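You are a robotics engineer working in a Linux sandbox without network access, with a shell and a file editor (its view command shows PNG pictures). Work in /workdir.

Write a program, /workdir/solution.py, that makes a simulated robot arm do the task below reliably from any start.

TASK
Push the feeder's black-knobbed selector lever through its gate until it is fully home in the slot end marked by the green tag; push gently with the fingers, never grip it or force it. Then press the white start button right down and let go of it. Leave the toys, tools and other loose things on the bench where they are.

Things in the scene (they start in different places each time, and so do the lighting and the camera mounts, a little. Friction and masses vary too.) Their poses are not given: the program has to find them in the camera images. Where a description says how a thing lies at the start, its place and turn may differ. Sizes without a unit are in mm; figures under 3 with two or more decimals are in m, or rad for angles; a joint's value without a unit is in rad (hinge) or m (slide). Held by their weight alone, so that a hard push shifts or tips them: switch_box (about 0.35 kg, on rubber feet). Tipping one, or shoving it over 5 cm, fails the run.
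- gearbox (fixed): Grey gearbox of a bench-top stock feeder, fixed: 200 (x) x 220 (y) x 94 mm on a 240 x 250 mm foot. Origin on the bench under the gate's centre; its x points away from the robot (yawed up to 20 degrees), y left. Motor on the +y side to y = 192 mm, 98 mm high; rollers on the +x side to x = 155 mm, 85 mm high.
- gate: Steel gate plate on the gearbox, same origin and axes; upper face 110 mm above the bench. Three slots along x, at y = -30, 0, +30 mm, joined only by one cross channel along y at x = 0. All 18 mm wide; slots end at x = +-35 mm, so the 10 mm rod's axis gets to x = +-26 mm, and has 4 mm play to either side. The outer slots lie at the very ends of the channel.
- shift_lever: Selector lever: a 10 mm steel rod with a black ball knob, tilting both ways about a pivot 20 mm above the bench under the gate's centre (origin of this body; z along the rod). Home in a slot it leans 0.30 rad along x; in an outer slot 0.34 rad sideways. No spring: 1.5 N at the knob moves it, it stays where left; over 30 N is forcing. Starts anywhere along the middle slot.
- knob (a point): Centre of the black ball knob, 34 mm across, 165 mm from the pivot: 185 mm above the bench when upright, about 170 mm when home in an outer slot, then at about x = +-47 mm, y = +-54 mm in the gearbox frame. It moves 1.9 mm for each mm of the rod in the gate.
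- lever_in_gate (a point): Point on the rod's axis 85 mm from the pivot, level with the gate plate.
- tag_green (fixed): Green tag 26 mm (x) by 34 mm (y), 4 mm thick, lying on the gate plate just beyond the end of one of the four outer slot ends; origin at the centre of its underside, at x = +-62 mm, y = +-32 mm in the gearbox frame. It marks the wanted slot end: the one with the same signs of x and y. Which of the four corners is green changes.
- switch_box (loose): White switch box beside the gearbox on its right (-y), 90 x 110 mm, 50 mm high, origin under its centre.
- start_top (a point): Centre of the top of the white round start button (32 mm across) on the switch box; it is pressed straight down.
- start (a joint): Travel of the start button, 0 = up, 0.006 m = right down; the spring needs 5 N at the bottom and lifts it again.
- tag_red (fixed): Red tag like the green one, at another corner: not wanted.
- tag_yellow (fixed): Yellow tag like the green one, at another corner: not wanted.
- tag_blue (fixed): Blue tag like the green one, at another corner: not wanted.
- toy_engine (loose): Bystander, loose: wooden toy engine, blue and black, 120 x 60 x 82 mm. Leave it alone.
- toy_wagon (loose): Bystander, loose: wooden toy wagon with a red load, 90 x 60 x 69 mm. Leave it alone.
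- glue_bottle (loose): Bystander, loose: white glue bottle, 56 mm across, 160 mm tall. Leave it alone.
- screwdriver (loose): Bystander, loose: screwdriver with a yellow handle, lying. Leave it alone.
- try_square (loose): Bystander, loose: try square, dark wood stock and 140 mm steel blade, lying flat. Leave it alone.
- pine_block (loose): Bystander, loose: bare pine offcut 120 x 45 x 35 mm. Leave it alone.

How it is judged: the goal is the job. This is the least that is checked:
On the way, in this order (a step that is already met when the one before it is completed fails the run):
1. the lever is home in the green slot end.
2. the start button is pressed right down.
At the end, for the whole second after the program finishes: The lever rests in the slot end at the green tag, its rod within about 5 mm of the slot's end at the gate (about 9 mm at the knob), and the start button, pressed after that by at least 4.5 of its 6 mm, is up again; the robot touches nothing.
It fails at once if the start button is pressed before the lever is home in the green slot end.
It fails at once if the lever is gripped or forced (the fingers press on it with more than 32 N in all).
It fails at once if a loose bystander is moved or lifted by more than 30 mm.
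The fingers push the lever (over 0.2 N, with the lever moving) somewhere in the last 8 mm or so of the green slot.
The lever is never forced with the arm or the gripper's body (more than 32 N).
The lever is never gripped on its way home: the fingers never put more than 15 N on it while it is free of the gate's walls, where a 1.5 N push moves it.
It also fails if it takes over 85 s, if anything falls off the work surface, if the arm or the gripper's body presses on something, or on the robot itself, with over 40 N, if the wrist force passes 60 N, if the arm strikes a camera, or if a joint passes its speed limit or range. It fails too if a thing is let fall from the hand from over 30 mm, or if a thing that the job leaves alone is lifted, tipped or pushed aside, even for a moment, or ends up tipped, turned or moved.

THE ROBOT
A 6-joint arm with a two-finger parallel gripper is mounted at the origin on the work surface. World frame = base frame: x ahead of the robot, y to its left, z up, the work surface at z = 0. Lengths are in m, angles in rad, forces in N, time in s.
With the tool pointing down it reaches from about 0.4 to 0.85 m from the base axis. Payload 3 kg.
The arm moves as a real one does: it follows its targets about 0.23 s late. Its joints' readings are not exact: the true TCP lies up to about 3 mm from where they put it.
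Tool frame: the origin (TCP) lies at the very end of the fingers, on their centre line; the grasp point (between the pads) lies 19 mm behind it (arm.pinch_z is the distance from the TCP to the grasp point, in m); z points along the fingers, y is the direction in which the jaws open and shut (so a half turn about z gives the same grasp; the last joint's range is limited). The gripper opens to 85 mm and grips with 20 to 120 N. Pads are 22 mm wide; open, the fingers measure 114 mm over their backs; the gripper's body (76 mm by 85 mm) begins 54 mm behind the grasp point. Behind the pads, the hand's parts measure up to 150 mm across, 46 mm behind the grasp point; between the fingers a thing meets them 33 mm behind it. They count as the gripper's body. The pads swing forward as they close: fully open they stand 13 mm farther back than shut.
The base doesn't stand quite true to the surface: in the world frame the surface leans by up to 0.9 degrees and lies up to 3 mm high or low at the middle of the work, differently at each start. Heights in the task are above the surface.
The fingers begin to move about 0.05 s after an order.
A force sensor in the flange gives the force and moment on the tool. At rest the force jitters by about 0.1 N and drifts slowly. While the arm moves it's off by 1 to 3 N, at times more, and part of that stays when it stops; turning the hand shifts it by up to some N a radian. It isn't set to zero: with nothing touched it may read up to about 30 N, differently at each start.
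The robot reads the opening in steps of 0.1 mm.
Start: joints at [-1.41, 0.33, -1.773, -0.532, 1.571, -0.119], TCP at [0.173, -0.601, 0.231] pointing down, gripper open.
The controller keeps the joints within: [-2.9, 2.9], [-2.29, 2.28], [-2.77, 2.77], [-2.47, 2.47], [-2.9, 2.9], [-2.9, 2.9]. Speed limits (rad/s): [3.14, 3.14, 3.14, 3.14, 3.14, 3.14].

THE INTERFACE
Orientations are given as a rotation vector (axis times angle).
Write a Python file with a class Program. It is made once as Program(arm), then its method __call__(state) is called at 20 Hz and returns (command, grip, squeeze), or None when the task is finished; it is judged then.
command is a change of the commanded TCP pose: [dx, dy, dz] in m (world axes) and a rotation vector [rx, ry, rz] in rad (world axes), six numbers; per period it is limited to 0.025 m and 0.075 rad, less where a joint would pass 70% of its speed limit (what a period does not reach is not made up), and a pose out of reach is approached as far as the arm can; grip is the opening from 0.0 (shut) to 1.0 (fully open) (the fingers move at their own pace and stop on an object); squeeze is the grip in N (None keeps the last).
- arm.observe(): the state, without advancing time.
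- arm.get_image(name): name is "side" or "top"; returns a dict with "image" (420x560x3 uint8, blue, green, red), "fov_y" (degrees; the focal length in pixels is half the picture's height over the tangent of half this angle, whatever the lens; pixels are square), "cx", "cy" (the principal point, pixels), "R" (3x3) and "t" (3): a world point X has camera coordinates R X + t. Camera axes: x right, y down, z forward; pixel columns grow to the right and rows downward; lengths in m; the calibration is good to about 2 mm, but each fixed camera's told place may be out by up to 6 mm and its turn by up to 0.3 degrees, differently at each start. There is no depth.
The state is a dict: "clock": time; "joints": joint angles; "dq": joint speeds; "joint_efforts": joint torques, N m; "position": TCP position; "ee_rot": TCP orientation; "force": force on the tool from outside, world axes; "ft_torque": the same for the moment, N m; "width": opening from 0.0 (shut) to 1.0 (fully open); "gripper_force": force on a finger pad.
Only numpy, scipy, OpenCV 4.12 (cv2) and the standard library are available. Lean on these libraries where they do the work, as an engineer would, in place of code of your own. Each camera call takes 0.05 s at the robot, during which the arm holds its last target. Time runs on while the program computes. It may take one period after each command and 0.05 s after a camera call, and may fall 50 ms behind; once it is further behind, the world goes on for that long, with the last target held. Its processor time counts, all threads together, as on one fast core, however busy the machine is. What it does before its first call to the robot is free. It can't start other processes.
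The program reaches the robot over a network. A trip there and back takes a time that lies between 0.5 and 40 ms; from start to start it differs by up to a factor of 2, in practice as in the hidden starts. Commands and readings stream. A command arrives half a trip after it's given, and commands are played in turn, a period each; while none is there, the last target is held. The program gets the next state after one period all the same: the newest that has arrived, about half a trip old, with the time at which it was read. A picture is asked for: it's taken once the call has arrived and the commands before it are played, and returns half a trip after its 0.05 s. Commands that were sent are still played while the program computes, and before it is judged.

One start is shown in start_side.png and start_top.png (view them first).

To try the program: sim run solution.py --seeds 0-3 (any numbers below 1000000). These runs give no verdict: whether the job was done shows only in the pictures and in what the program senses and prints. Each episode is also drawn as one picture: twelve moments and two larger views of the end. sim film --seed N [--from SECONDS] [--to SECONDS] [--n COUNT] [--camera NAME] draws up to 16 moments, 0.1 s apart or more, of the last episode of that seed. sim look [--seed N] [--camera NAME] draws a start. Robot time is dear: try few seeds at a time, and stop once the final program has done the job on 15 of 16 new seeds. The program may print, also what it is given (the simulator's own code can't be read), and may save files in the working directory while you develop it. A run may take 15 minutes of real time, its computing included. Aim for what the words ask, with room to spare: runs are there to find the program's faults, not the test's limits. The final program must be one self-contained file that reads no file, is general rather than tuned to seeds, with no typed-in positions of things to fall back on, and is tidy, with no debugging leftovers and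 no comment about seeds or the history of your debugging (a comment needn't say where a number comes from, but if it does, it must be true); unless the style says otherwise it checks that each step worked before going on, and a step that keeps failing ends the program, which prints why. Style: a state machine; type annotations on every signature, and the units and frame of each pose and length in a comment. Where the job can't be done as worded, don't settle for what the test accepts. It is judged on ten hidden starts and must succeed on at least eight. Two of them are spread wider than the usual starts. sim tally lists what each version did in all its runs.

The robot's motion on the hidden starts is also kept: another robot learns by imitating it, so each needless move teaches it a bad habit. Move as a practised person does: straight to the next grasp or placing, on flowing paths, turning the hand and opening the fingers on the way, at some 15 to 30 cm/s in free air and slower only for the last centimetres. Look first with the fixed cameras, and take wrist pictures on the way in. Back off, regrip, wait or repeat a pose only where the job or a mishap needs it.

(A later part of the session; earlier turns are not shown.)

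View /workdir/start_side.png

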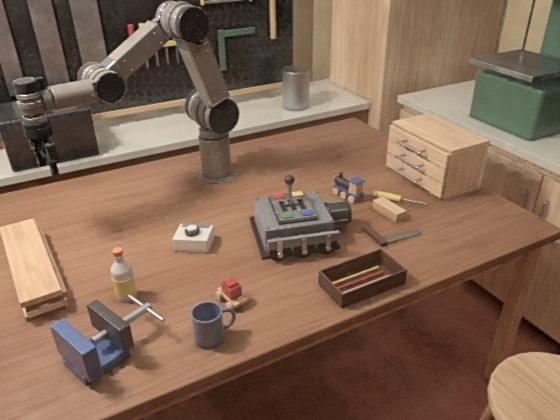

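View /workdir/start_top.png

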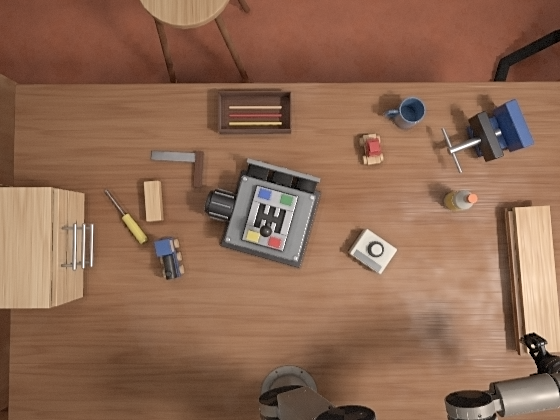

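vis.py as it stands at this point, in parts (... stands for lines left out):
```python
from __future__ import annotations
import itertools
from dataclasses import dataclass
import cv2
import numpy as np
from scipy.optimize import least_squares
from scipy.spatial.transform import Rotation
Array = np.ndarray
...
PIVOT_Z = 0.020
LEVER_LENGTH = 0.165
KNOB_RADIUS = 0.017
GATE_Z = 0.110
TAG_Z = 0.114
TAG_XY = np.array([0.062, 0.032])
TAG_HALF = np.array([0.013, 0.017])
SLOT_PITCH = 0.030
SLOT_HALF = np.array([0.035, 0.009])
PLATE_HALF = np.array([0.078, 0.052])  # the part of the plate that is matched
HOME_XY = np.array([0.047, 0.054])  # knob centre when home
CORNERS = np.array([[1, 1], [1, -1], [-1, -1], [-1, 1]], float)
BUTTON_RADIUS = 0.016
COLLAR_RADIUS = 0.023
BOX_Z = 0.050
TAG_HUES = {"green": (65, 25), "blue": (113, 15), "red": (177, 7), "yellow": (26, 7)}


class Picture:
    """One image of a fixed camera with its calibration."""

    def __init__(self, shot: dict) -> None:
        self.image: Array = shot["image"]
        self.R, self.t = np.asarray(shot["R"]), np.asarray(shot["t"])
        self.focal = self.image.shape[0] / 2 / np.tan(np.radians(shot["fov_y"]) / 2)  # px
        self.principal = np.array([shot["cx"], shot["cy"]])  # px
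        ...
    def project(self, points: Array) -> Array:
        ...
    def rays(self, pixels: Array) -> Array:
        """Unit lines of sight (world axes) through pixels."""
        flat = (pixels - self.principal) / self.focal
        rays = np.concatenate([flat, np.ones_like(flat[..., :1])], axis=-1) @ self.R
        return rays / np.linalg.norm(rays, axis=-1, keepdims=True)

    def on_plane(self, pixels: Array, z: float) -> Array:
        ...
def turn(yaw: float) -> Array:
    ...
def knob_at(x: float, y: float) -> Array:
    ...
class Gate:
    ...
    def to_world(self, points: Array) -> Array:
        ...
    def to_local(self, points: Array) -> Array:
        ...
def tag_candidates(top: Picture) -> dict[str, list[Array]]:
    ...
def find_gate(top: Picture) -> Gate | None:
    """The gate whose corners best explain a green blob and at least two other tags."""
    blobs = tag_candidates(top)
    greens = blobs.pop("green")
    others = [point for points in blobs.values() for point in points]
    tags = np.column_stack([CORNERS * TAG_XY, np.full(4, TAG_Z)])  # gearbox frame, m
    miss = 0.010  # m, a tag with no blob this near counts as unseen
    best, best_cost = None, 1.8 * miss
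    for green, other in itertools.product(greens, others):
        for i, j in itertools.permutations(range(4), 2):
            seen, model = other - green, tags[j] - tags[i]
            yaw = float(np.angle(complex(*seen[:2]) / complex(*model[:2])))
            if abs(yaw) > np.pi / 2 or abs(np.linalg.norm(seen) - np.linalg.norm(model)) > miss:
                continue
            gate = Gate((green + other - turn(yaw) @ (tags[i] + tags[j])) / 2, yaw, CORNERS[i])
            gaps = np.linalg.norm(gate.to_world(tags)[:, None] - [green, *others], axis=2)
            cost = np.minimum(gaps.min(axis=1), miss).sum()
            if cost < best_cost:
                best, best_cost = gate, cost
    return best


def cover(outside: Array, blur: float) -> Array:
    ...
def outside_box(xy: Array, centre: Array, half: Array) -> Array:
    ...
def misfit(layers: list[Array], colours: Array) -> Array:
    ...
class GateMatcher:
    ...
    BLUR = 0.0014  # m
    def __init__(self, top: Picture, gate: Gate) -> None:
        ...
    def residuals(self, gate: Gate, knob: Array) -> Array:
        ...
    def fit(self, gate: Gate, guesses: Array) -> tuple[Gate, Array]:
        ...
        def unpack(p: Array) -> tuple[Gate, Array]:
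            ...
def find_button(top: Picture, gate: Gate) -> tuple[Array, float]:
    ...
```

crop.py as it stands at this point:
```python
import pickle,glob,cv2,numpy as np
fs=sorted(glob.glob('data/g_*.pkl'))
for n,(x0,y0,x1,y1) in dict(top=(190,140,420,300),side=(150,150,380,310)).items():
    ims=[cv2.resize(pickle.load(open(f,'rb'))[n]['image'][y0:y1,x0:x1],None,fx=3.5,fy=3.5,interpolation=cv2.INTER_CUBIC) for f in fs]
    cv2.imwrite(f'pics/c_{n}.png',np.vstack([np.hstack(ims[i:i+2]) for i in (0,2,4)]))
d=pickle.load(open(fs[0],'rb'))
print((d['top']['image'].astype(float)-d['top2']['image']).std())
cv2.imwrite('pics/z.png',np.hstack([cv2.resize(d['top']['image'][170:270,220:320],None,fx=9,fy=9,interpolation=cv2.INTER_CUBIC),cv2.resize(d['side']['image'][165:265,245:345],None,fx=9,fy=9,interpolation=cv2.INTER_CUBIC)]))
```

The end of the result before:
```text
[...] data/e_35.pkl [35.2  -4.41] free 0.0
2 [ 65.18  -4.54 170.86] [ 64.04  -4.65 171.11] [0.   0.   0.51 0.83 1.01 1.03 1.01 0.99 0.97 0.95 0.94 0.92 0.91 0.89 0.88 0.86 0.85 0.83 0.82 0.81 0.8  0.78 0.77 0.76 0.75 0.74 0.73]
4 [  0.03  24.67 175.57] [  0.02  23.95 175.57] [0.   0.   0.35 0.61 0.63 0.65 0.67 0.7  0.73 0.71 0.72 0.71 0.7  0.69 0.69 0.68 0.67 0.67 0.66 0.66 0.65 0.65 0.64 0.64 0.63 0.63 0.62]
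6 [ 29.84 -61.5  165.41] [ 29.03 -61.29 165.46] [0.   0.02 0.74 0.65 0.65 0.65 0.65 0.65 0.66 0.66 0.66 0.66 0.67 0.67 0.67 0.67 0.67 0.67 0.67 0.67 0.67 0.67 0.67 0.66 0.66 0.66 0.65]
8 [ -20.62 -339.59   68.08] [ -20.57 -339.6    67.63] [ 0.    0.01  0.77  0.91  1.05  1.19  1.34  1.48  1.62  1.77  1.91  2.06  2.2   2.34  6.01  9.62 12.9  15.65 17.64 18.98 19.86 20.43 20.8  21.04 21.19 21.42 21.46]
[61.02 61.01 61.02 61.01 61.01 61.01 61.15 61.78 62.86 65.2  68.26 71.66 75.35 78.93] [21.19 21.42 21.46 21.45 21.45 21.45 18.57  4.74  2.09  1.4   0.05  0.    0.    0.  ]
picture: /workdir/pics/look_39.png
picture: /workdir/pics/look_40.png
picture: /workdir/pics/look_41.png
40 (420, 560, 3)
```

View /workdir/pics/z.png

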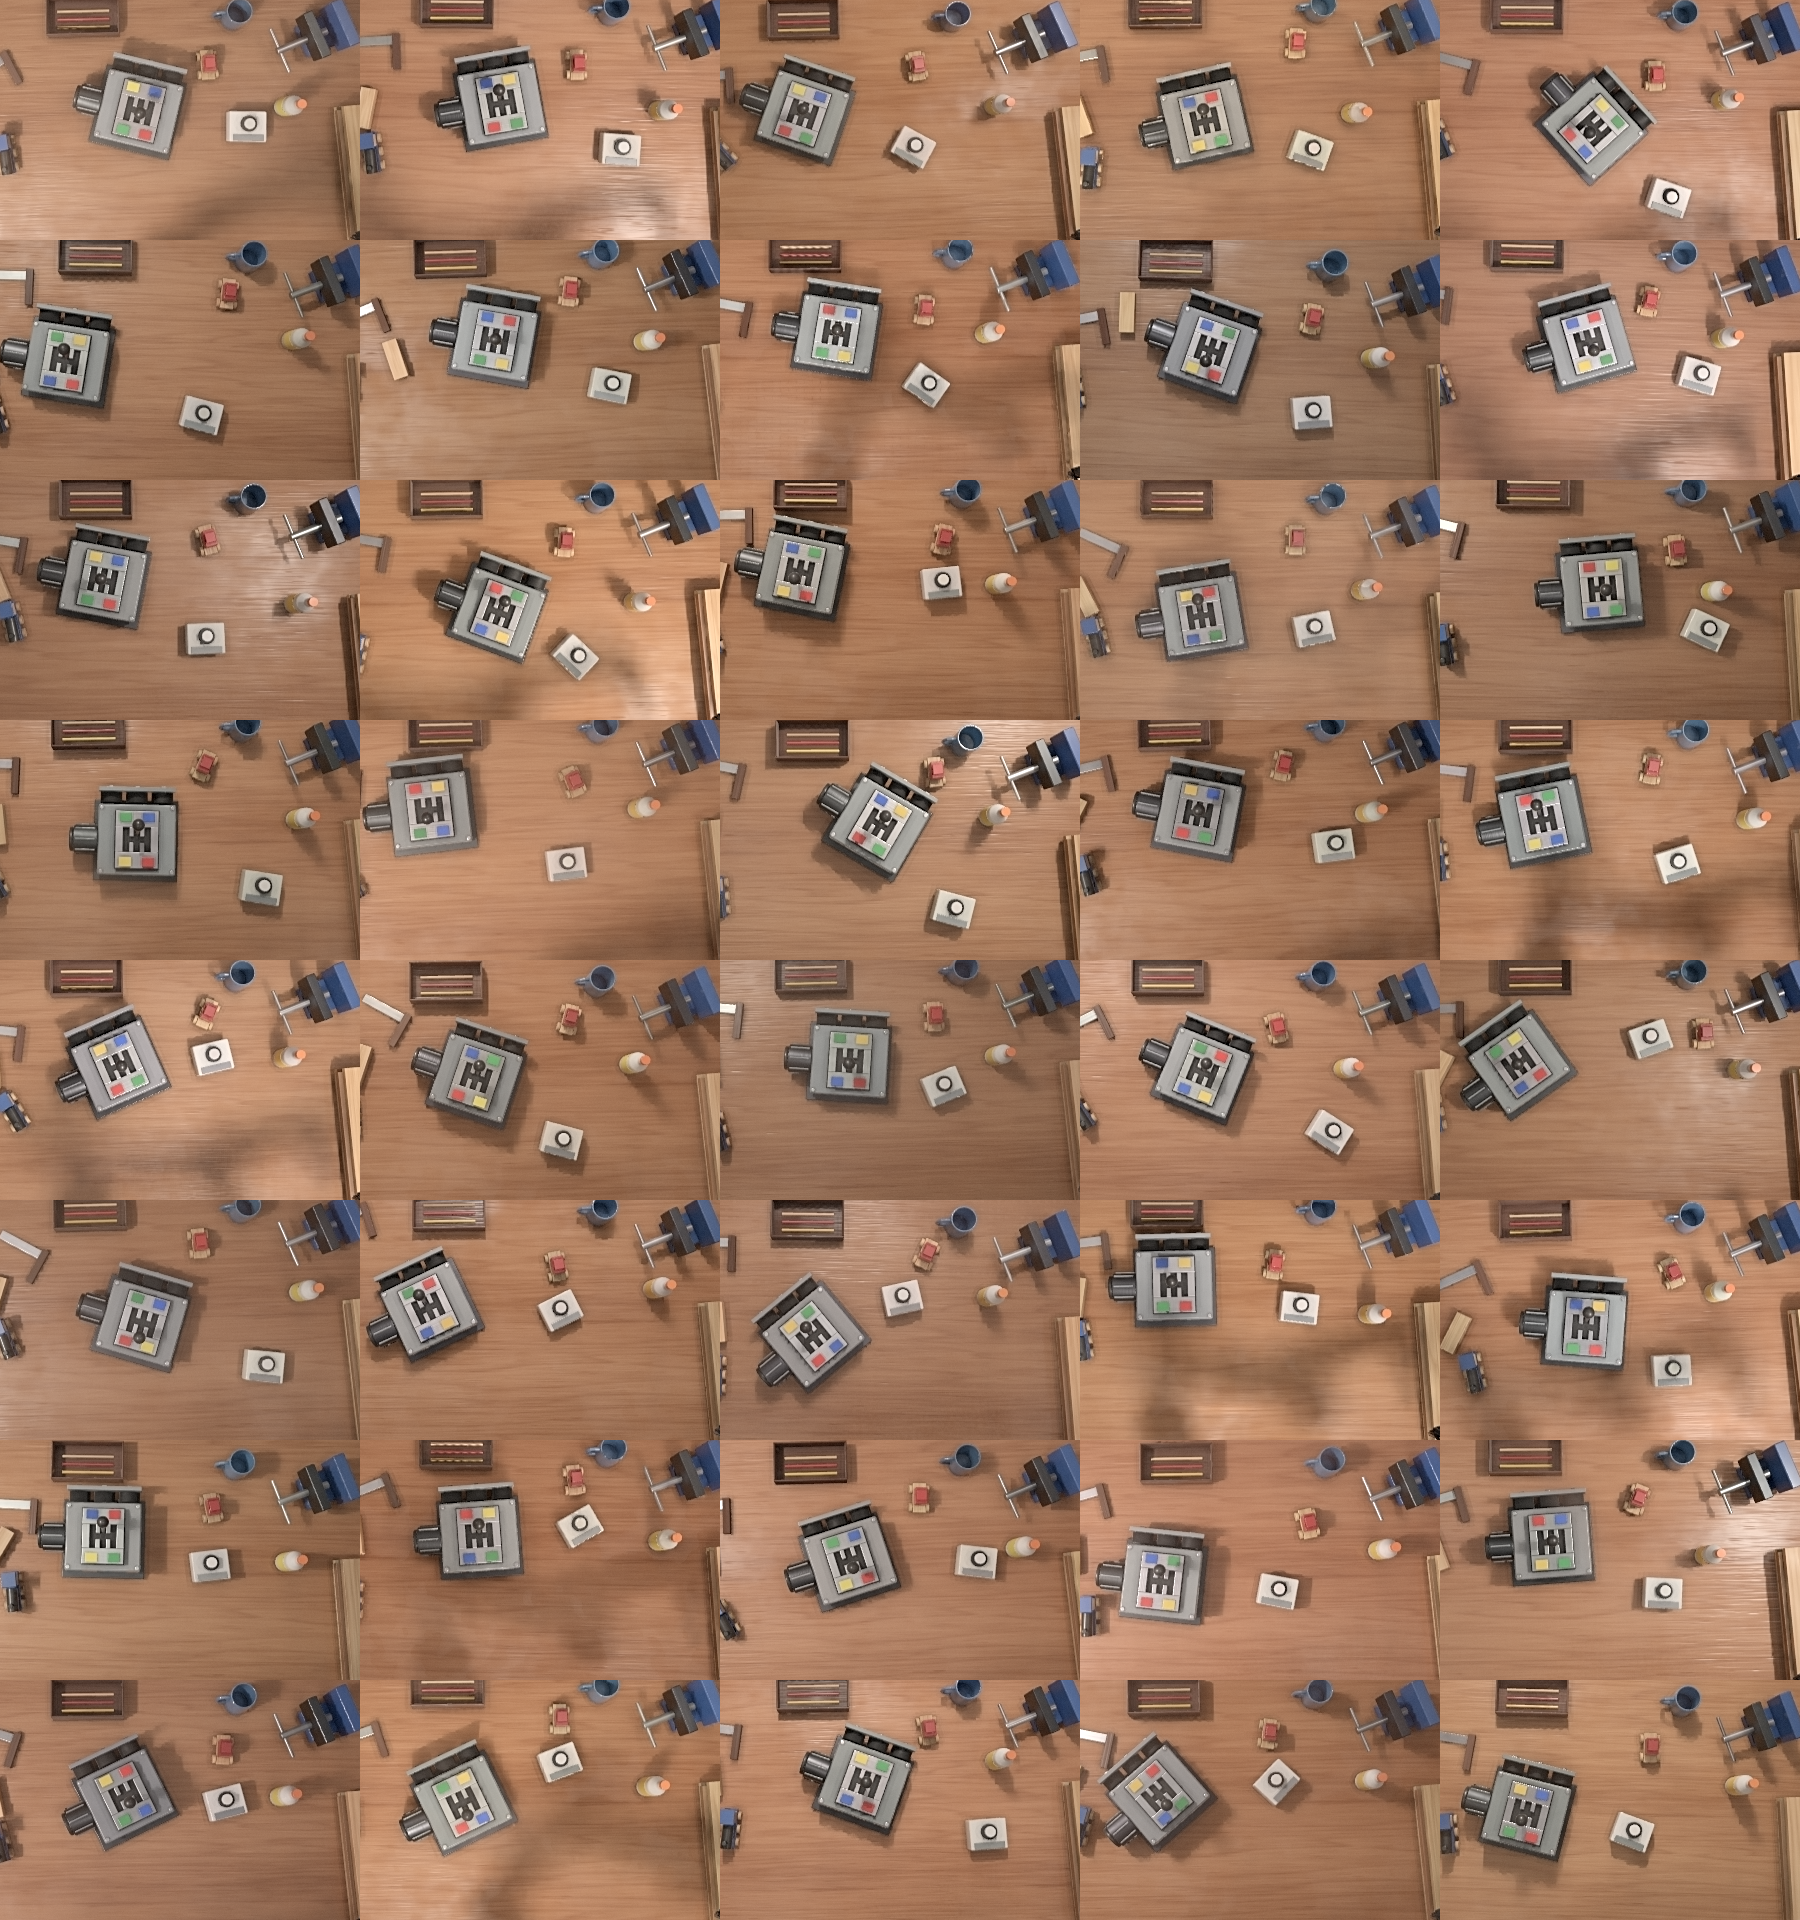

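```bash
cd /workdir; cat > solution.py <<'E'
"""Push the selector lever home at the green tag, then press the start button.

The shut fingertips push the knob in up to three strokes: to the cross channel, along the
channel, and into the green slot. The top camera places the knob well within the gate, but
the gate only roughly in the world, so the first touch along each axis corrects that place.
The arm is stiff and late: it creeps up to every hard stop and lets off when it feels it.

Lengths are in m, angles in rad, forces in N, times in s. "World" is the robot's base frame.
"Gate frame" is the gearbox's: origin on the bench under the gate's centre, x along the
slots and away from the robot, y along the cross channel, z up.
"""

from __future__ import annotations

import itertools
from collections import deque
from enum import Enum, auto
from typing import Any, NamedTuple

import cv2
import numpy as np
from scipy.interpolate import BSpline, make_interp_spline
from scipy.optimize import least_squares
from scipy.spatial.transform import Rotation

Array = np.ndarray

# The feeder (gate frame, m).
PIVOT_Z = 0.020
LEVER_LENGTH = 0.165  # pivot to knob centre
KNOB_RADIUS = 0.017
PLATE_Z = 0.110
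PLATE_HALF_WIDTH = 0.058
TAG_Z = 0.114
TAG_XY = np.array([0.062, 0.032])
TAG_HALF = np.array([0.013, 0.017])
SLOT_PITCH = 0.030
SLOT_HALF = np.array([0.035, 0.009])
CHANNEL_HALF = np.array([0.009, 0.039])
CORNERS = np.array([[1.0, 1.0], [1.0, -1.0], [-1.0, -1.0], [-1.0, 1.0]])  # signs of x, y

# Places of the knob's centre (gate frame, m; signs are those of the green corner).
CHANNEL_END_Y = 0.0578  # rod against the end of the channel
HOME_XY = np.array([0.0489, 0.0540])  # rod against the end of an outer slot
OUTER_SLOT_Y = 0.045  # beyond this the rod is in an outer slot
CHANNEL_PLAY = 0.0075  # to either side of the channel's middle
CENTRED = 0.003  # this near the channel's middle the knob needs no first stroke
HOME_TOLERANCE = 0.005

# The start button (m).
BUTTON_Z = 0.067  # rough height of its top above the bench; touch finds the true one
BUTTON_RADIUS = 0.016
COLLAR_RADIUS = 0.023
BUTTON_TRAVEL = 0.006

# The hand (m).
PUSH_REACH = 0.028  # level distance from the TCP to the centre of a knob that it touches
PUSH_DEPTH = 0.011  # TCP below the knob's centre
CLEAR_Z = 0.230  # TCP height above the bench that clears the knob and the bystanders
WIDE_GAP = 0.014  # stand-off from a surface that has only been seen
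NARROW_GAP = 0.008  # stand-off along an axis that has been felt
EXTRA_GAP = 0.005  # more stand-off after each mishap
CREEP_LENGTH = 0.0012  # crept before the expected place of a hard stop
OVERRUN = 0.007  # a hard stop is sought this far beyond its expected place
LET_OFF = 0.001  # step back on meeting a hard stop
SETTLED = 0.001  # the arm has caught up with its target

# Motion (s, m/s, m/s^2).
PERIOD = 0.05
FREE_SPEED = 0.28
ROUNDING_SPEED = 0.15
PUSH_SPEED = 0.06
FEEL_SPEED = 0.03
CREEP_SPEED = 0.004
ACCELERATION = 0.6
EASE_TIME = 0.25  # time constant of slowing down before a hard stop

# Forces (N).
TOUCH_LOAD = 0.3  # on both fingers together
LEVER_STOP_LOAD = 4.5
BUTTON_STOP_LOAD = 6.0
WRIST_LIMIT = 10.0  # change of the wrist force that ends any move
SQUEEZE = 20.0

# Vision.
TAG_HUES = {"green": (65, 25), "blue": (113, 15), "red": (177, 7), "yellow": (26, 7)}  # OpenCV hue, +-
EDGE_BLUR = 0.0014  # m, softness of an edge in the top picture
MIN_BUTTON_MATCH = 0.65  # correlation
MAX_GATE_MISFIT = 0.7  # share of the picture's contrast that the drawing leaves unexplained

MAX_MISHAPS = 3
X, Y, Z = np.eye(3)


class Picture:
    """One image of a fixed camera with its calibration."""

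    def __init__(self, shot: dict[str, Any]) -> None:
        self.image: Array = shot["image"]
        self.R, self.t = np.asarray(shot["R"]), np.asarray(shot["t"])  # world to camera, m
        self.focal = self.image.shape[0] / 2 / np.tan(np.radians(shot["fov_y"]) / 2)  # px
        self.principal = np.array([shot["cx"], shot["cy"]])  # px
        self.eye = -self.R.T @ self.t  # world, m

    def project(self, points: Array) -> Array:
        """Pixels of world points (m)."""
        local = points @ self.R.T + self.t
        return self.focal * local[..., :2] / local[..., 2:] + self.principal

    def rays(self, pixels: Array) -> Array:
        """Unit lines of sight (world axes) through pixels."""
        flat = (pixels - self.principal) / self.focal
        rays = np.concatenate([flat, np.ones_like(flat[..., :1])], axis=-1) @ self.R
        return rays / np.linalg.norm(rays, axis=-1, keepdims=True)

    def on_plane(self, pixels: Array, z: float) -> Array:
        """World points (m) that pixels show at world height z (m)."""
        rays = self.rays(pixels)
        return self.eye + rays * (z - self.eye[2]) / rays[..., 2:]

    def scale(self, z: float) -> float:
        """Pixels per m at world height z (m), for a camera that looks down."""
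        return self.focal / (self.eye[2] - z)


class Gate(NamedTuple):
    """The gate frame as the top camera sees it."""

    origin: Array  # world, m
    yaw: float  # rad, about world z
    goal: Array  # signs of the green corner's x and y

    def axes(self) -> Array:
        """Columns: the gate frame's axes in the world."""
        return Rotation.from_rotvec(self.yaw * Z).as_matrix()

    def to_world(self, points: Array) -> Array:
        """Gate frame to world, m."""
        return points @ self.axes().T + self.origin

    def to_local(self, points: Array) -> Array:
        """World to gate frame, m."""
        return (points - self.origin) @ self.axes()


def knob_centre(xy: Array) -> Array:
    """Point above xy on the knob's sphere about the pivot (gate frame, m)."""
    return np.append(xy, PIVOT_Z + np.sqrt(max(LEVER_LENGTH**2 - xy @ xy, 0.0)))


def corner_points(half: Array, z: float) -> Array:
    """Corners of a level rectangle about the gate's centre (gate frame, m)."""
    return np.column_stack([CORNERS * half, np.full(4, z)])


# ---------------------------------------------------------------------------- vision


def tag_blobs(top: Picture) -> dict[str, list[Array]]:
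    """Centres (world, m) of the tag-sized blobs of each tag colour."""
    hue, saturation, value = cv2.split(cv2.cvtColor(top.image, cv2.COLOR_BGR2HSV))
    tag_area = 4 * TAG_HALF.prod() * top.scale(TAG_Z) ** 2  # px^2
    blobs = {}
    for colour, (middle, spread) in TAG_HUES.items():
        off_hue = np.abs((hue.astype(int) - middle + 90) % 180 - 90)
        mask = ((off_hue <= spread) & (saturation > 55) & (value > 50)).astype(np.uint8)
        mask = cv2.morphologyEx(mask, cv2.MORPH_OPEN, np.ones((3, 3), np.uint8))
        _, _, stats, centres = cv2.connectedComponentsWithStats(mask)
        sizes = stats[:, cv2.CC_STAT_AREA] / tag_area
        blobs[colour] = list(top.on_plane(centres[(sizes > 0.35) & (sizes < 1.8)], TAG_Z))
    return blobs


def find_gate(top: Picture) -> Gate | None:
    """The gate whose corners best explain a green blob and at least two other tags."""
    blobs = tag_blobs(top)
    greens = blobs.pop("green")
    others = list(itertools.chain(*blobs.values()))
    tags = corner_points(TAG_XY, TAG_Z)
    miss = 0.010  # m; a tag with no blob this near counts as unseen
    best, best_cost = None, 1.9 * miss
    for green, other in itertools.product(greens, others):
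        for i, j in itertools.permutations(range(4), 2):
            seen, drawn = complex(*(other - green)[:2]), complex(*(tags[j] - tags[i])[:2])
            yaw = float(np.angle(seen / drawn))
            if abs(yaw) > np.pi / 2 or abs(abs(seen) - abs(drawn)) > miss:
                continue
            origin = (green + other - Rotation.from_rotvec(yaw * Z).apply(tags[i] + tags[j])) / 2
            gate = Gate(origin, yaw, CORNERS[i])
            gaps = np.linalg.norm(gate.to_world(tags)[:, None] - [green, *others], axis=2)
            cost = np.minimum(gaps.min(axis=1), miss).sum()
            if cost < best_cost:
                best, best_cost = gate, cost
    return best


def cover(distance: Array) -> Array:
    """Share of a pixel that a shape covers, from the pixel's distance (m) outside its edge."""
    return 0.5 - 0.5 * np.tanh(distance / EDGE_BLUR)


def box_distance(xy: Array, half: Array) -> Array:
    """How far (m) points lie outside a rectangle about the origin."""
    return np.maximum(np.abs(xy[:, 0]) - half[0], np.abs(xy[:, 1]) - half[1])


class GateMatcher:
    """Fits a flat-coloured drawing of plate, slots, tags and knob to the top picture."""

    WINDOW_HALF = np.array([0.077, 0.090])  # gate frame, m

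    def __init__(self, top: Picture, gate: Gate) -> None:
        outline = top.project(gate.to_world(corner_points(self.WINDOW_HALF, PLATE_Z)))
        mask = np.zeros(top.image.shape[:2], np.uint8)
        cv2.fillConvexPoly(mask, outline.round().astype(np.int32), 1)
        pixels = np.argwhere(mask)[:, ::-1].astype(float)
        self.colours = top.image[mask > 0].astype(float)
        self.eye, self.rays = top.eye, top.rays(pixels)
        self.on_plate = top.on_plane(pixels, PLATE_Z)  # world, m
        self.on_tags = top.on_plane(pixels, TAG_Z)  # world, m

    def layers(self, gate: Gate) -> Array:
        """One row of pixel cover for each colour but the plate's, the slots' first."""
        plate, level = gate.to_local(self.on_plate)[:, :2], gate.to_local(self.on_tags)[:, :2]
        cuts = [box_distance(plate - [0, y], SLOT_HALF) for y in (-SLOT_PITCH, 0, SLOT_PITCH)]
        cuts.append(box_distance(plate, CHANNEL_HALF))
        tags = [box_distance(level - corner * TAG_XY, TAG_HALF) for corner in CORNERS]
        rim = 0.003  # m, dark line between the plate and the gearbox's lid
        sides = [side * plate[:, 1] + PLATE_HALF_WIDTH + edge for side in (-1, 1) for edge in (0, rim)]
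        return cover(np.array([np.min(cuts, axis=0), *tags, *sides]))

    def misfit(self, gate: Gate, layers: Array, knob: Array) -> Array:
        """Colour errors with the knob, as dark as the slots, at x, y (gate frame, m)."""
        sight = gate.to_world(knob_centre(knob)) - self.eye
        ball = cover(np.sqrt(np.abs(sight @ sight - (self.rays @ sight) ** 2)) - KNOB_RADIUS)
        basis = np.vstack([layers * (1 - ball), np.ones_like(ball)])
        basis[0] += ball
        paint = np.linalg.lstsq(basis @ basis.T, basis @ self.colours, rcond=None)[0]
        return (basis.T @ paint - self.colours).ravel()

    def find_knob(self, gate: Gate) -> Array | None:
        """The knob's x, y (gate frame, m), or None if the gate is not in clear view."""
        layers = self.layers(gate)
        grid = HOME_XY * list(itertools.product(np.linspace(-1, 1, 7), repeat=2))
        guess = min(grid, key=lambda knob: np.linalg.norm(self.misfit(gate, layers, knob)))
        fit = least_squares(lambda shift: self.misfit(gate, layers, guess + shift), np.zeros(2),
                            x_scale=0.005, loss="soft_l1", f_scale=20, ftol=1e-4, max_nfev=12)
        clear = fit.fun.std() < MAX_GATE_MISFIT * self.colours.std()
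        return guess + fit.x if clear else None

    def refine(self, gate: Gate, knob: Array) -> tuple[Gate, Array]:
        """Improve the gate's pose and the knob's x, y (gate frame, m) together."""

        def shifted(shift: Array) -> tuple[Gate, Array]:
            return Gate(gate.origin + [*shift[:2], 0], gate.yaw + shift[2], gate.goal), knob + shift[3:]

        def errors(shift: Array) -> Array:
            new_gate, new_knob = shifted(shift)
            return self.misfit(new_gate, self.layers(new_gate), new_knob)

        fit = least_squares(errors, np.zeros(5), x_scale=[0.002, 0.002, 0.02, 0.002, 0.002],
                            loss="soft_l1", f_scale=20, ftol=1e-4, max_nfev=12)
        return shifted(fit.x)


def find_button(top: Picture) -> Array | None:
    """Centre of the button's top (world, m), found by its dark collar on the white box."""
    scale = top.scale(BUTTON_Z)
    half = round((COLLAR_RADIUS + 0.005) * scale)  # px
    radius = np.hypot(*np.mgrid[-half:half + 1, -half:half + 1]) / scale  # m
    collar = (cover(radius - BUTTON_RADIUS) - cover(radius - COLLAR_RADIUS)).astype(np.float32)
    match = cv2.matchTemplate(top.image.min(axis=2).astype(np.float32), collar, cv2.TM_CCOEFF_NORMED)
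    _, best, _, peak = cv2.minMaxLoc(match)
    if best < MIN_BUTTON_MATCH:
        return None
    zoom = 15
    patch = cv2.getRectSubPix(match, (7, 7), peak)
    fine = cv2.resize(patch, None, fx=zoom, fy=zoom, interpolation=cv2.INTER_LANCZOS4)
    fraction = (np.array(cv2.minMaxLoc(fine)[3]) - len(fine) // 2) / zoom  # px
    return top.on_plane(peak + fraction + half, BUTTON_Z)


# ---------------------------------------------------------------------------- planning


class Job(Enum):
    CENTRE = "bringing the lever to the channel"
    CHANNEL = "pushing the lever along the channel"
    SLOT = "pushing the lever into the green slot"
    BUTTON = "pressing the start button"


class Stroke(NamedTuple):
    """One push along an axis of the gate frame."""

    job: Job
    direction: Array  # unit vector, gate frame
    start: Array  # knob centre or button top before the push: gate frame, m
    end: Array  # the same after it

    @property
    def axis(self) -> int:
        return int(np.abs(self.direction).argmax())

    @property
    def length(self) -> float:
        """Travel (m) along the direction."""
        return float((self.end - self.start) @ self.direction)

    def tcp(self, progress: float) -> Array:
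        """TCP (gate frame, m) at `progress` m after the first touch; negative is before it."""
        if self.job is Job.BUTTON:
            return self.start + progress * self.direction
        pushed = max(progress, 0.0)
        knob = knob_centre((self.start + (self.end - self.start) * pushed / self.length)[:2])
        return knob + (progress - pushed - PUSH_REACH) * self.direction - PUSH_DEPTH * Z


def next_stroke(knob: Array, goal: Array, button: Array) -> Stroke:
    """The push that is due, from the knob's x, y and the button's top (gate frame, m)."""
    x, y = knob * goal  # towards the green corner is positive
    if y > OUTER_SLOT_Y and x > HOME_XY[0] - HOME_TOLERANCE:
        return Stroke(Job.BUTTON, -Z, button, button - BUTTON_TRAVEL * Z)
    start = knob_centre(knob)
    if y > CHANNEL_END_Y - CENTRED or (y > OUTER_SLOT_Y and abs(x) > 2 * CHANNEL_PLAY):
        return Stroke(Job.SLOT, goal[0] * X, start, knob_centre(goal * HOME_XY))
    if abs(x) < CENTRED:
        return Stroke(Job.CHANNEL, goal[1] * Y, start, knob_centre(goal * [x, CHANNEL_END_Y]))
    return Stroke(Job.CENTRE, -np.sign(knob[0]) * X, start, knob_centre(knob * [0, 1]))


def flowing_path(corners: list[Array], top_speed: float, end_speed: float) -> Array:
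    """Points (m), one per period, that run from rest along a polyline with rounded corners."""
    knots = np.r_[0, 0, np.linspace(0, 1, len(corners) - 1), 1, 1]
    points = BSpline(knots, np.array(corners), 2)(np.linspace(0, 1, 200))
    along = np.r_[0, np.cumsum(np.linalg.norm(np.diff(points, axis=0), axis=1) + 1e-9)]
    curvature = np.linalg.norm(np.gradient(np.gradient(points, along, axis=0), along, axis=0), axis=1)
    limit = np.minimum(top_speed**2, ACCELERATION / (curvature + 1e-9))  # squared speeds
    limit[0], limit[-1] = 0.0, end_speed**2
    speed = np.sqrt((limit + 2 * ACCELERATION * np.abs(along[:, None] - along)).min(axis=1))
    times = np.r_[0, np.cumsum(2 * np.diff(along) / (speed[1:] + speed[:-1]))]
    ticks = np.linspace(0, times[-1], int(np.ceil(times[-1] / PERIOD)) + 1)[1:]
    return make_interp_spline(times, points, k=1)(ticks)


# ---------------------------------------------------------------------------- state machine


class State(Enum):
    SURVEY = auto()  # find the gate, the knob and the button
    TRAVEL = auto()  # move through free air to the start of a stroke
    CHECK = auto()  # from above the button, see where the lever is
    FEEL = auto()  # advance until the fingers touch
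    PUSH = auto()  # carry the stroke through
    WITHDRAW = auto()  # move clear before finishing
    DONE = auto()


class Program:
    """Each state's handler moves the target by one period and returns the next state."""

    gate: Gate
    button: Array  # centre of its top: gate frame, m
    stroke: Stroke

    def __init__(self, arm: Any) -> None:
        self.arm = arm
        self.sensed: dict[str, Any] = arm.observe()
        self.state = State.SURVEY
        self.handlers = {
            State.SURVEY: self.survey,
            State.TRAVEL: self.travel,
            State.CHECK: self.check,
            State.FEEL: self.feel,
            State.PUSH: self.push,
            State.WITHDRAW: self.withdraw,
        }
        self.target = np.array(self.sensed["position"])  # commanded TCP: world, m
        self.path: deque[Array] = deque()  # coming targets: world, m
        self.turns: deque[Array] = deque()  # coming turns of the hand: world axes, rad
        self.offset = np.zeros(3)  # felt place less seen place: gate frame, m
        self.felt = [False, False, False]  # axes of the offset that a touch has set
        self.progress = 0.0  # commanded travel after the stroke's first touch, m
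        self.speed = 0.0  # along the stroke, m/s
        self.wrist_zero = np.array(self.sensed["force"])  # reading in free air: world axes, N
        self.mishaps = 0

    def __call__(self, state: dict[str, Any]) -> tuple[Array, float, float] | None:
        self.sensed = state
        before = self.target
        self.state = self.handlers[self.state]()
        if self.state is State.DONE:
            return None
        turn = self.turns.popleft() if self.turns else np.zeros(3)
        return np.concatenate([self.target - before, turn]), 0.0, SQUEEZE

    # Readings and frames

    def here(self) -> Array:
        """Measured TCP (gate frame as corrected by touch, m)."""
        return self.gate.to_local(self.sensed["position"]) - self.offset

    def to_world(self, points: Array) -> Array:
        """Gate frame as corrected by touch to world, m."""
        return self.gate.to_world(points + self.offset)

    def reached(self) -> float:
        """Measured travel (m) past the place of the stroke's first touch."""
        return float((self.here() - self.stroke.tcp(0.0)) @ self.stroke.direction)

    def loaded(self, limit: float) -> bool:
        """Whether the two fingers bear more than `limit` N, or the wrist feels a collision."""
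        wrist = np.linalg.norm(self.sensed["force"] - self.wrist_zero)
        return 2 * self.sensed["gripper_force"] > limit or wrist > WRIST_LIMIT

    def gap(self) -> float:
        """Stand-off (m) from which the stroke begins."""
        return (NARROW_GAP if self.felt[self.stroke.axis] else WIDE_GAP) + self.mishaps * EXTRA_GAP

    # Routes (corners in the gate frame, m)

    def prepare(self, knob: Array) -> Array:
        """Choose the stroke for the knob's x, y and return its stand-off point."""
        self.stroke = next_stroke(knob, self.gate.goal, self.button)
        self.progress = -self.gap()
        # A short stroke is met slowly, so that the lagging arm does not run past its end.
        self.speed = float(np.clip(self.stroke.length / (2 * EASE_TIME), FEEL_SPEED / 2, FEEL_SPEED))
        return self.stroke.tcp(self.progress)

    def set_path(self, corners: list[Array], top_speed: float, end_speed: float) -> None:
        start = self.gate.to_local(self.target) - self.offset
        self.path = deque(self.to_world(flowing_path([start, *corners], top_speed, end_speed)))

    def route_from_above(self, knob: Array) -> State:
        """Cross over the bench and come down beside the knob."""
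        stand_off, here = self.prepare(knob), self.here()
        low = here[2] < CLEAR_Z - WIDE_GAP
        lifted, above = np.append(here[:2], CLEAR_Z), np.append(stand_off[:2], CLEAR_Z)
        lead_in = 0.10 * (above - lifted) / np.linalg.norm(above - lifted)
        corners = [above - lead_in, above, stand_off]
        self.set_path([lifted, *corners] if low else corners, FREE_SPEED, self.speed)
        return State.TRAVEL

    def route_round_knob(self, knob: Array) -> State:
        """Swing a quarter of the way round the knob, from the last push to the next."""
        back = -self.stroke.direction
        stand_off = self.prepare(knob)
        out = -self.stroke.direction
        corners = [self.here() + 0.012 * back + 0.004 * out,
                   stand_off + (PUSH_REACH + 0.010) * back,
                   stand_off + 0.008 * out,
                   stand_off]
        self.set_path(corners, ROUNDING_SPEED, self.speed)
        return State.TRAVEL

    def route_to_button(self, over_knob: bool) -> State:
        """Leave the knob, past it or over it, and come down above the button."""
        away = self.here() - 0.020 * self.stroke.direction
        stand_off = self.prepare(self.gate.goal * HOME_XY)
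        if over_knob:
            corners = [away, np.append(away[:2], CLEAR_Z), np.array([0, -0.08, CLEAR_Z])]
        else:
            corners = [away, away - 0.040 * Y]
        above = np.append(stand_off[:2], corners[-1][2])
        self.set_path([*corners, above, stand_off + 0.020 * Z, stand_off], FREE_SPEED, self.speed)
        return State.TRAVEL

    def route_clear(self) -> State:
        """Back straight away from whatever the fingers were pushing."""
        here, back = self.here(), -self.stroke.direction
        self.set_path([here + 0.015 * back, here + 0.030 * back], ROUNDING_SPEED, 0.0)
        return State.WITHDRAW

    def may_retry(self, reason: str) -> bool:
        """Count a mishap, report it, and tell whether another try is allowed."""
        self.mishaps += 1
        allowed = self.mishaps <= MAX_MISHAPS
        print(f"{'Trying again' if allowed else 'Giving up'}: {reason}.")
        return allowed

    def recover(self, reason: str) -> State:
        """After a failed move, go to where the camera can see the lever again."""
        self.target = self.to_world(self.here() - LET_OFF * self.stroke.direction)
        self.felt[self.stroke.axis] = False
        if not self.may_retry(f"{reason} while {self.stroke.job.value}"):
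            return self.route_clear()
        if self.stroke.job is not Job.BUTTON or self.reached() < -2 * self.gap():
            return self.route_to_button(over_knob=True)
        stand_off = self.prepare(self.gate.goal * HOME_XY)
        self.set_path([stand_off + NARROW_GAP * Z, stand_off], ROUNDING_SPEED, 0.0)
        return State.TRAVEL

    # States

    def survey(self) -> State:
        top = Picture(self.arm.get_image("top"))
        gate, button = find_gate(top), find_button(top)
        missing = "gate" if gate is None else "start button" if button is None else "knob"
        if gate is not None and button is not None:
            matcher = GateMatcher(top, gate)
            knob = matcher.find_knob(gate)
            if knob is not None:
                self.gate, knob = matcher.refine(gate, knob)
                self.button = self.gate.to_local(button)
                self.route_from_above(knob)
                self.square_hand_on_the_way()
                return State.TRAVEL
        return State.SURVEY if self.may_retry(f"the camera does not show the {missing}") else State.DONE

    def square_hand_on_the_way(self) -> None:
        """Turn the hand, over most of the path, until the fingers' flats face along the gate."""
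        wanted = Rotation.from_euler("xz", [np.pi, self.gate.yaw])  # tool in the world
        turn = (wanted * Rotation.from_rotvec(self.sensed["ee_rot"]).inv()).as_rotvec()
        share = (1 - np.cos(np.linspace(0, np.pi, int(0.85 * len(self.path))))) / 2
        self.turns = deque(np.outer(np.diff(share), turn))

    def travel(self) -> State:
        if not self.loaded(TOUCH_LOAD):
            self.free = True
            self.wrist_zero += 0.2 * (self.sensed["force"] - self.wrist_zero)
        elif self.free:
            self.free = False
            return self.recover("touched something on the way")
        self.target = self.path.popleft()
        if self.path:
            return State.TRAVEL
        self.free = False
        return State.CHECK if self.stroke.job is Job.BUTTON else State.FEEL

    def check(self) -> State:
        knob = GateMatcher(Picture(self.arm.get_image("top")), self.gate).find_knob(self.gate)
        if knob is None:
            return State.CHECK if self.may_retry("the camera does not show the knob") else State.DONE
        if next_stroke(knob, self.gate.goal, self.button).job is Job.BUTTON:
            print(f"Lever seen home, knob at {np.round(1000 * knob, 1)} mm in the gate frame.")
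            return self.feel()
        if self.pushed_home and not self.may_retry("the lever felt home but is not seen there"):
            return State.DONE
        self.pushed_home = False
        return self.route_from_above(knob)

    def feel(self) -> State:
        if self.loaded(TOUCH_LOAD):
            if not self.felt[self.stroke.axis]:
                error = self.reached() - self.speed * PERIOD / 2  # the touch came between readings
                self.offset += error * self.stroke.direction
                self.progress -= error
                self.felt[self.stroke.axis] = True
            return self.push()
        if self.reached() > self.gap():
            return self.recover("felt nothing")
        self.progress += self.speed * PERIOD
        self.target = self.to_world(self.stroke.tcp(self.progress))
        return State.FEEL

    def push(self) -> State:
        stroke = self.stroke
        short = stroke.length - self.reached()  # m still to go
        if self.loaded(BUTTON_STOP_LOAD if stroke.job is Job.BUTTON else LEVER_STOP_LOAD):
            tolerance = SETTLED if stroke.job is Job.BUTTON else HOME_TOLERANCE
            if stroke.job is Job.CENTRE or short > tolerance:
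                return self.recover(f"blocked {1000 * short:.0f} mm short")
            return self.finish_stroke()
        left = stroke.length - self.progress  # m still to command
        if stroke.job is Job.CENTRE:
            if short < SETTLED:
                return self.finish_stroke()
            allowed = min(np.sqrt(ACCELERATION * abs(left)), left / PERIOD)
        else:
            if short < -OVERRUN:
                return self.recover("met no end stop")
            allowed = max(CREEP_SPEED, (left - CREEP_LENGTH) / EASE_TIME)
        self.speed = min(self.speed + ACCELERATION * PERIOD / 2, PUSH_SPEED, allowed)
        self.progress += self.speed * PERIOD
        self.speed = max(self.speed, 0.0)
        self.target = self.to_world(stroke.tcp(self.progress))
        return State.PUSH

    def finish_stroke(self) -> State:
        """Let off at once, and set out for what comes next."""
        self.target = self.to_world(self.here() - LET_OFF * self.stroke.direction)
        if self.stroke.job is Job.BUTTON:
            print(f"Start button pressed {1000 * self.reached():.1f} mm, down to its stop.")
            return self.route_clear()
        if self.stroke.job is Job.SLOT:
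            self.pushed_home = True
            return self.route_to_button(over_knob=False)
        return self.route_round_knob(self.stroke.end[:2])

    def withdraw(self) -> State:
        if self.path:
            self.target = self.path.popleft()
            return State.WITHDRAW
        if self.loaded(TOUCH_LOAD):
            print("The fingers still touch something after backing away.")
        return State.DONE
E
python3 - <<'E'
s=open('/workdir/solution.py').read()
s=s.replace("""        self.mishaps = 0
""","""        self.free = False  # the fingers have come clear since this path began
        self.pushed_home = False  # the last lever stroke ended at the green slot's end
        self.mishaps = 0
""")
open('/workdir/solution.py','w').write(s)
E
cat > tl.py <<'E'
import pickle,glob,time
from solution import *
for f in sorted(glob.glob('data/g_*')):
    d=pickle.load(open(f,'rb')); top=Picture(d['top']); g=find_gate(top); m=GateMatcher(top,g); print(m.refine(g,m.find_knob(g))[1]*1e3)
for f in glob.glob('data/e_*'):
    log,o,yaw,k,pics=pickle.load(open(f,'rb')); g=Gate(o,yaw,None); t=time.process_time(); print(GateMatcher(Picture(pics[3]),g).find_knob(g),time.process_time()-t)
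cal=pickle.load(open('data/g_23265.pkl','rb'))['top']; ims=[]
for i in range(2,42):
    top=Picture(dict(cal,image=cv2.imread(f'pics/look_{i}.png'))); t=time.process_time()
    g=find_gate(top); b=find_button(top); m=GateMatcher(top,g); g,k=m.refine(g,m.find_knob(g))
    print(98+i,[len(v) for v in tag_blobs(top).values()],round(np.degrees(g.yaw)),g.goal,(k*1e3).round(1),round(m.misfit(g,m.layers(g),k).std()/m.colours.std(),2),g.to_local(b).round(3),round(np.hypot(*b[:2]),2),round(time.process_time()-t,2))
    c=top.project(g.to_world(np.array([0,0,.13]))).astype(int)-35
    im=cv2.resize(top.image[c[1]:c[1]+70,c[0]:c[0]+70],None,fx=3,fy=3,interpolation=cv2.INTER_CUBIC)
    for P,r in((knob_centre(k),19),(np.r_[g.goal*TAG_XY,TAG_Z],3)): cv2.circle(im,tuple(((top.project(g.to_world(P))-c+.5)*3-.5).round().astype(int)),r,(0,255,255),1)
    ims.append(im)
cv2.imwrite('pics/z.png',np.vstack([np.hstack(ims[i:i+8]) for i in range(0,40,8)]))
E
OMP_NUM_THREADS=1 python3 tl.py
```

View /workdir/pics/z.png

```text
[9.82548767 2.39262555]
[35.69235414  0.13543   ]
[0.05521834 1.85241447]
[35.23348974 -4.14784647]
[15.47175485 -1.11587884]
[-18.6525344  -1.7485511]
[-0.04999453  0.05349856] 0.014566662000000008
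[-0.04798867 -0.05609708] 0.015298542000000026
100 [1, 2, 2, 2] -13 [-1.  1.] [-9.9 -1.3] 0.47 [ 0.043 -0.326  0.067] 0.66 0.07
101 [1, 2, 3, 1] 11 [-1. -1.] [32.4  5.5] 0.49 [-0.185 -0.332  0.067] 0.63 0.08
102 [1, 2, 3, 1] -18 [-1. -1.] [ 8.2 -1.5] 0.44 [ 0.021 -0.34   0.067] 0.52 0.07
103 [1, 2, 2, 1] 14 [-1. -1.] [30.   0.6] 0.44 [-0.145 -0.294  0.067] 0.57 0.07
104 [1, 2, 2, 1] -47 [ 1. -1.] [-20.6   2.2] 0.46 [ 0.039 -0.299  0.067] 0.46 0.07
105 [1, 2, 4, 2] -8 [1. 1.] [27.4  0.1] 0.46 [-0.086 -0.42   0.067] 0.46 0.1
106 [1, 3, 3, 2] -10 [-1.  1.] [-4.3  0.6] 0.46 [-0.057 -0.365  0.067] 0.62 0.07
107 [1, 2, 3, 3] -8 [-1.  1.] [ 0.  -0.9] 0.41 [-0.097 -0.291  0.067] 0.54 0.08
108 [1, 2, 3, 2] -19 [ 1. -1.] [-38.3   3.2] 0.45 [-0.063 -0.343  0.067] 0.52 0.08
109 [1, 2, 2, 1] 17 [-1. -1.] [-29.6   1.6] 0.44 [-0.178 -0.298  0.067] 0.66 0.11
110 [1, 3, 3, 1] -10 [-1.  1.] [-3.9  2.6] 0.5 [-0.099 -0.328  0.067] 0.51 0.07
111 [1, 2, 2, 1] -20 [ 1. -1.] [31.7 -1.4] 0.5 [-0.035 -0.264  0.067] 0.48 0.1
112 [1, 4, 2, 1] -11 [ 1. -1.] [-26.6   2.5] 0.48 [ 0.066 -0.416  0.067] 0.68 0.09
113 [1, 2, 2, 1] 10 [-1. -1.] [43.9  2.8] 0.46 [-0.084 -0.325  0.067] 0.58 0.07
114 [1, 1, 2, 2] 6 [-1. -1.] [-9.4 -0.4] 0.46 [-0.139 -0.308  0.067] 0.64 0.07
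115 [1, 3, 2, 2] -1 [1. 1.] [35.5 -0.5] 0.47 [-0.123 -0.378  0.067] 0.59 0.07
116 [1, 2, 2, 1] 8 [-1.  1.] [-29.7   3.7] 0.47 [-0.193 -0.382  0.067] 0.55 0.07
117 [1, 1, 3, 1] -29 [-1. -1.] [17.5  1.8] 0.46 [-0.092 -0.314  0.067] 0.49 0.07
118 [1, 3, 4, 2] -10 [-1. -1.] [ 1.6 -2. ] 0.5 [-0.004 -0.415  0.067] 0.67 0.08
119 [1, 2, 3, 2] 12 [ 1. -1.] [37.1  5.4] 0.43 [-0.194 -0.37   0.067] 0.6 0.08
120 [1, 2, 3, 1] 24 [-1. -1.] [-8.4 -1. ] 0.46 [-0.078 -0.272  0.067] 0.68 0.08
121 [1, 2, 2, 2] -18 [ 1. -1.] [28.5  0.7] 0.48 [-0.085 -0.298  0.067] 0.45 0.08
122 [1, 2, 2, 1] -3 [1. 1.] [-14.2   3.4] 0.44 [-0.046 -0.283  0.067] 0.62 0.07
123 [1, 2, 3, 1] -21 [1. 1.] [20.5 -0.6] 0.46 [-0.011 -0.418  0.067] 0.56 0.08
124 [1, 3, 2, 3] 36 [1. 1.] [-7.4 18.7] 0.48 [-0.155 -0.367  0.067] 0.73 0.07
125 [1, 3, 2, 2] -16 [1. 1.] [-44.9  -0.2] 0.46 [-0.011 -0.386  0.067] 0.6 0.08
126 [1, 2, 3, 2] 26 [1. 1.] [35.   4.3] 0.39 [-0.163 -0.349  0.067] 0.63 0.09
127 [1, 3, 4, 1] 41 [ 1. -1.] [28.2 -1.5] 0.4 [-0.073 -0.279  0.067] 0.64 0.08
128 [1, 1, 3, 2] 2 [-1.  1.] [0.2 4.4] 0.42 [-0.064 -0.372  0.067] 0.66 0.08
129 [1, 2, 3, 1] -4 [-1.  1.] [36.9 -0.9] 0.49 [-0.098 -0.269  0.067] 0.52 0.11
130 [1, 4, 3, 2] -1 [-1. -1.] [30.7 -0.1] 0.46 [-0.066 -0.32   0.067] 0.6 0.07
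131 [1, 2, 3, 2] 5 [-1. -1.] [23.5  1.3] 0.44 [ 0.02  -0.301  0.067] 0.72 0.09
132 [1, 1, 4, 2] 19 [1. 1.] [-24.3   2.3] 0.49 [-0.11  -0.366  0.067] 0.69 0.08
133 [1, 2, 2, 6] -5 [ 1. -1.] [29.9  1.1] 0.5 [ 0.016 -0.345  0.067] 0.52 0.11
134 [1, 2, 2, 1] 5 [-1. -1.] [-4.2 -1.5] 0.53 [-0.164 -0.321  0.067] 0.55 0.08
135 [1, 4, 3, 2] 27 [-1.  1.] [-24.3   0.2] 0.5 [-0.138 -0.266  0.067] 0.63 0.07
136 [1, 2, 2, 1] 26 [1. 1.] [-37.5   3.1] 0.42 [-0.005 -0.316  0.067] 0.71 0.08
137 [1, 2, 2, 1] -19 [ 1. -1.] [-6.7 -0.7] 0.44 [-0.006 -0.395  0.067] 0.63 0.09
138 [1, 2, 2, 2] 42 [-1. -1.] [-42.3   1.2] 0.45 [-0.191 -0.288  0.067] 0.64 0.09
139 [1, 3, 2, 1] -13 [-1.  1.] [-21.   4.] 0.49 [ 0.031 -0.316  0.067] 0.51 0.11
```

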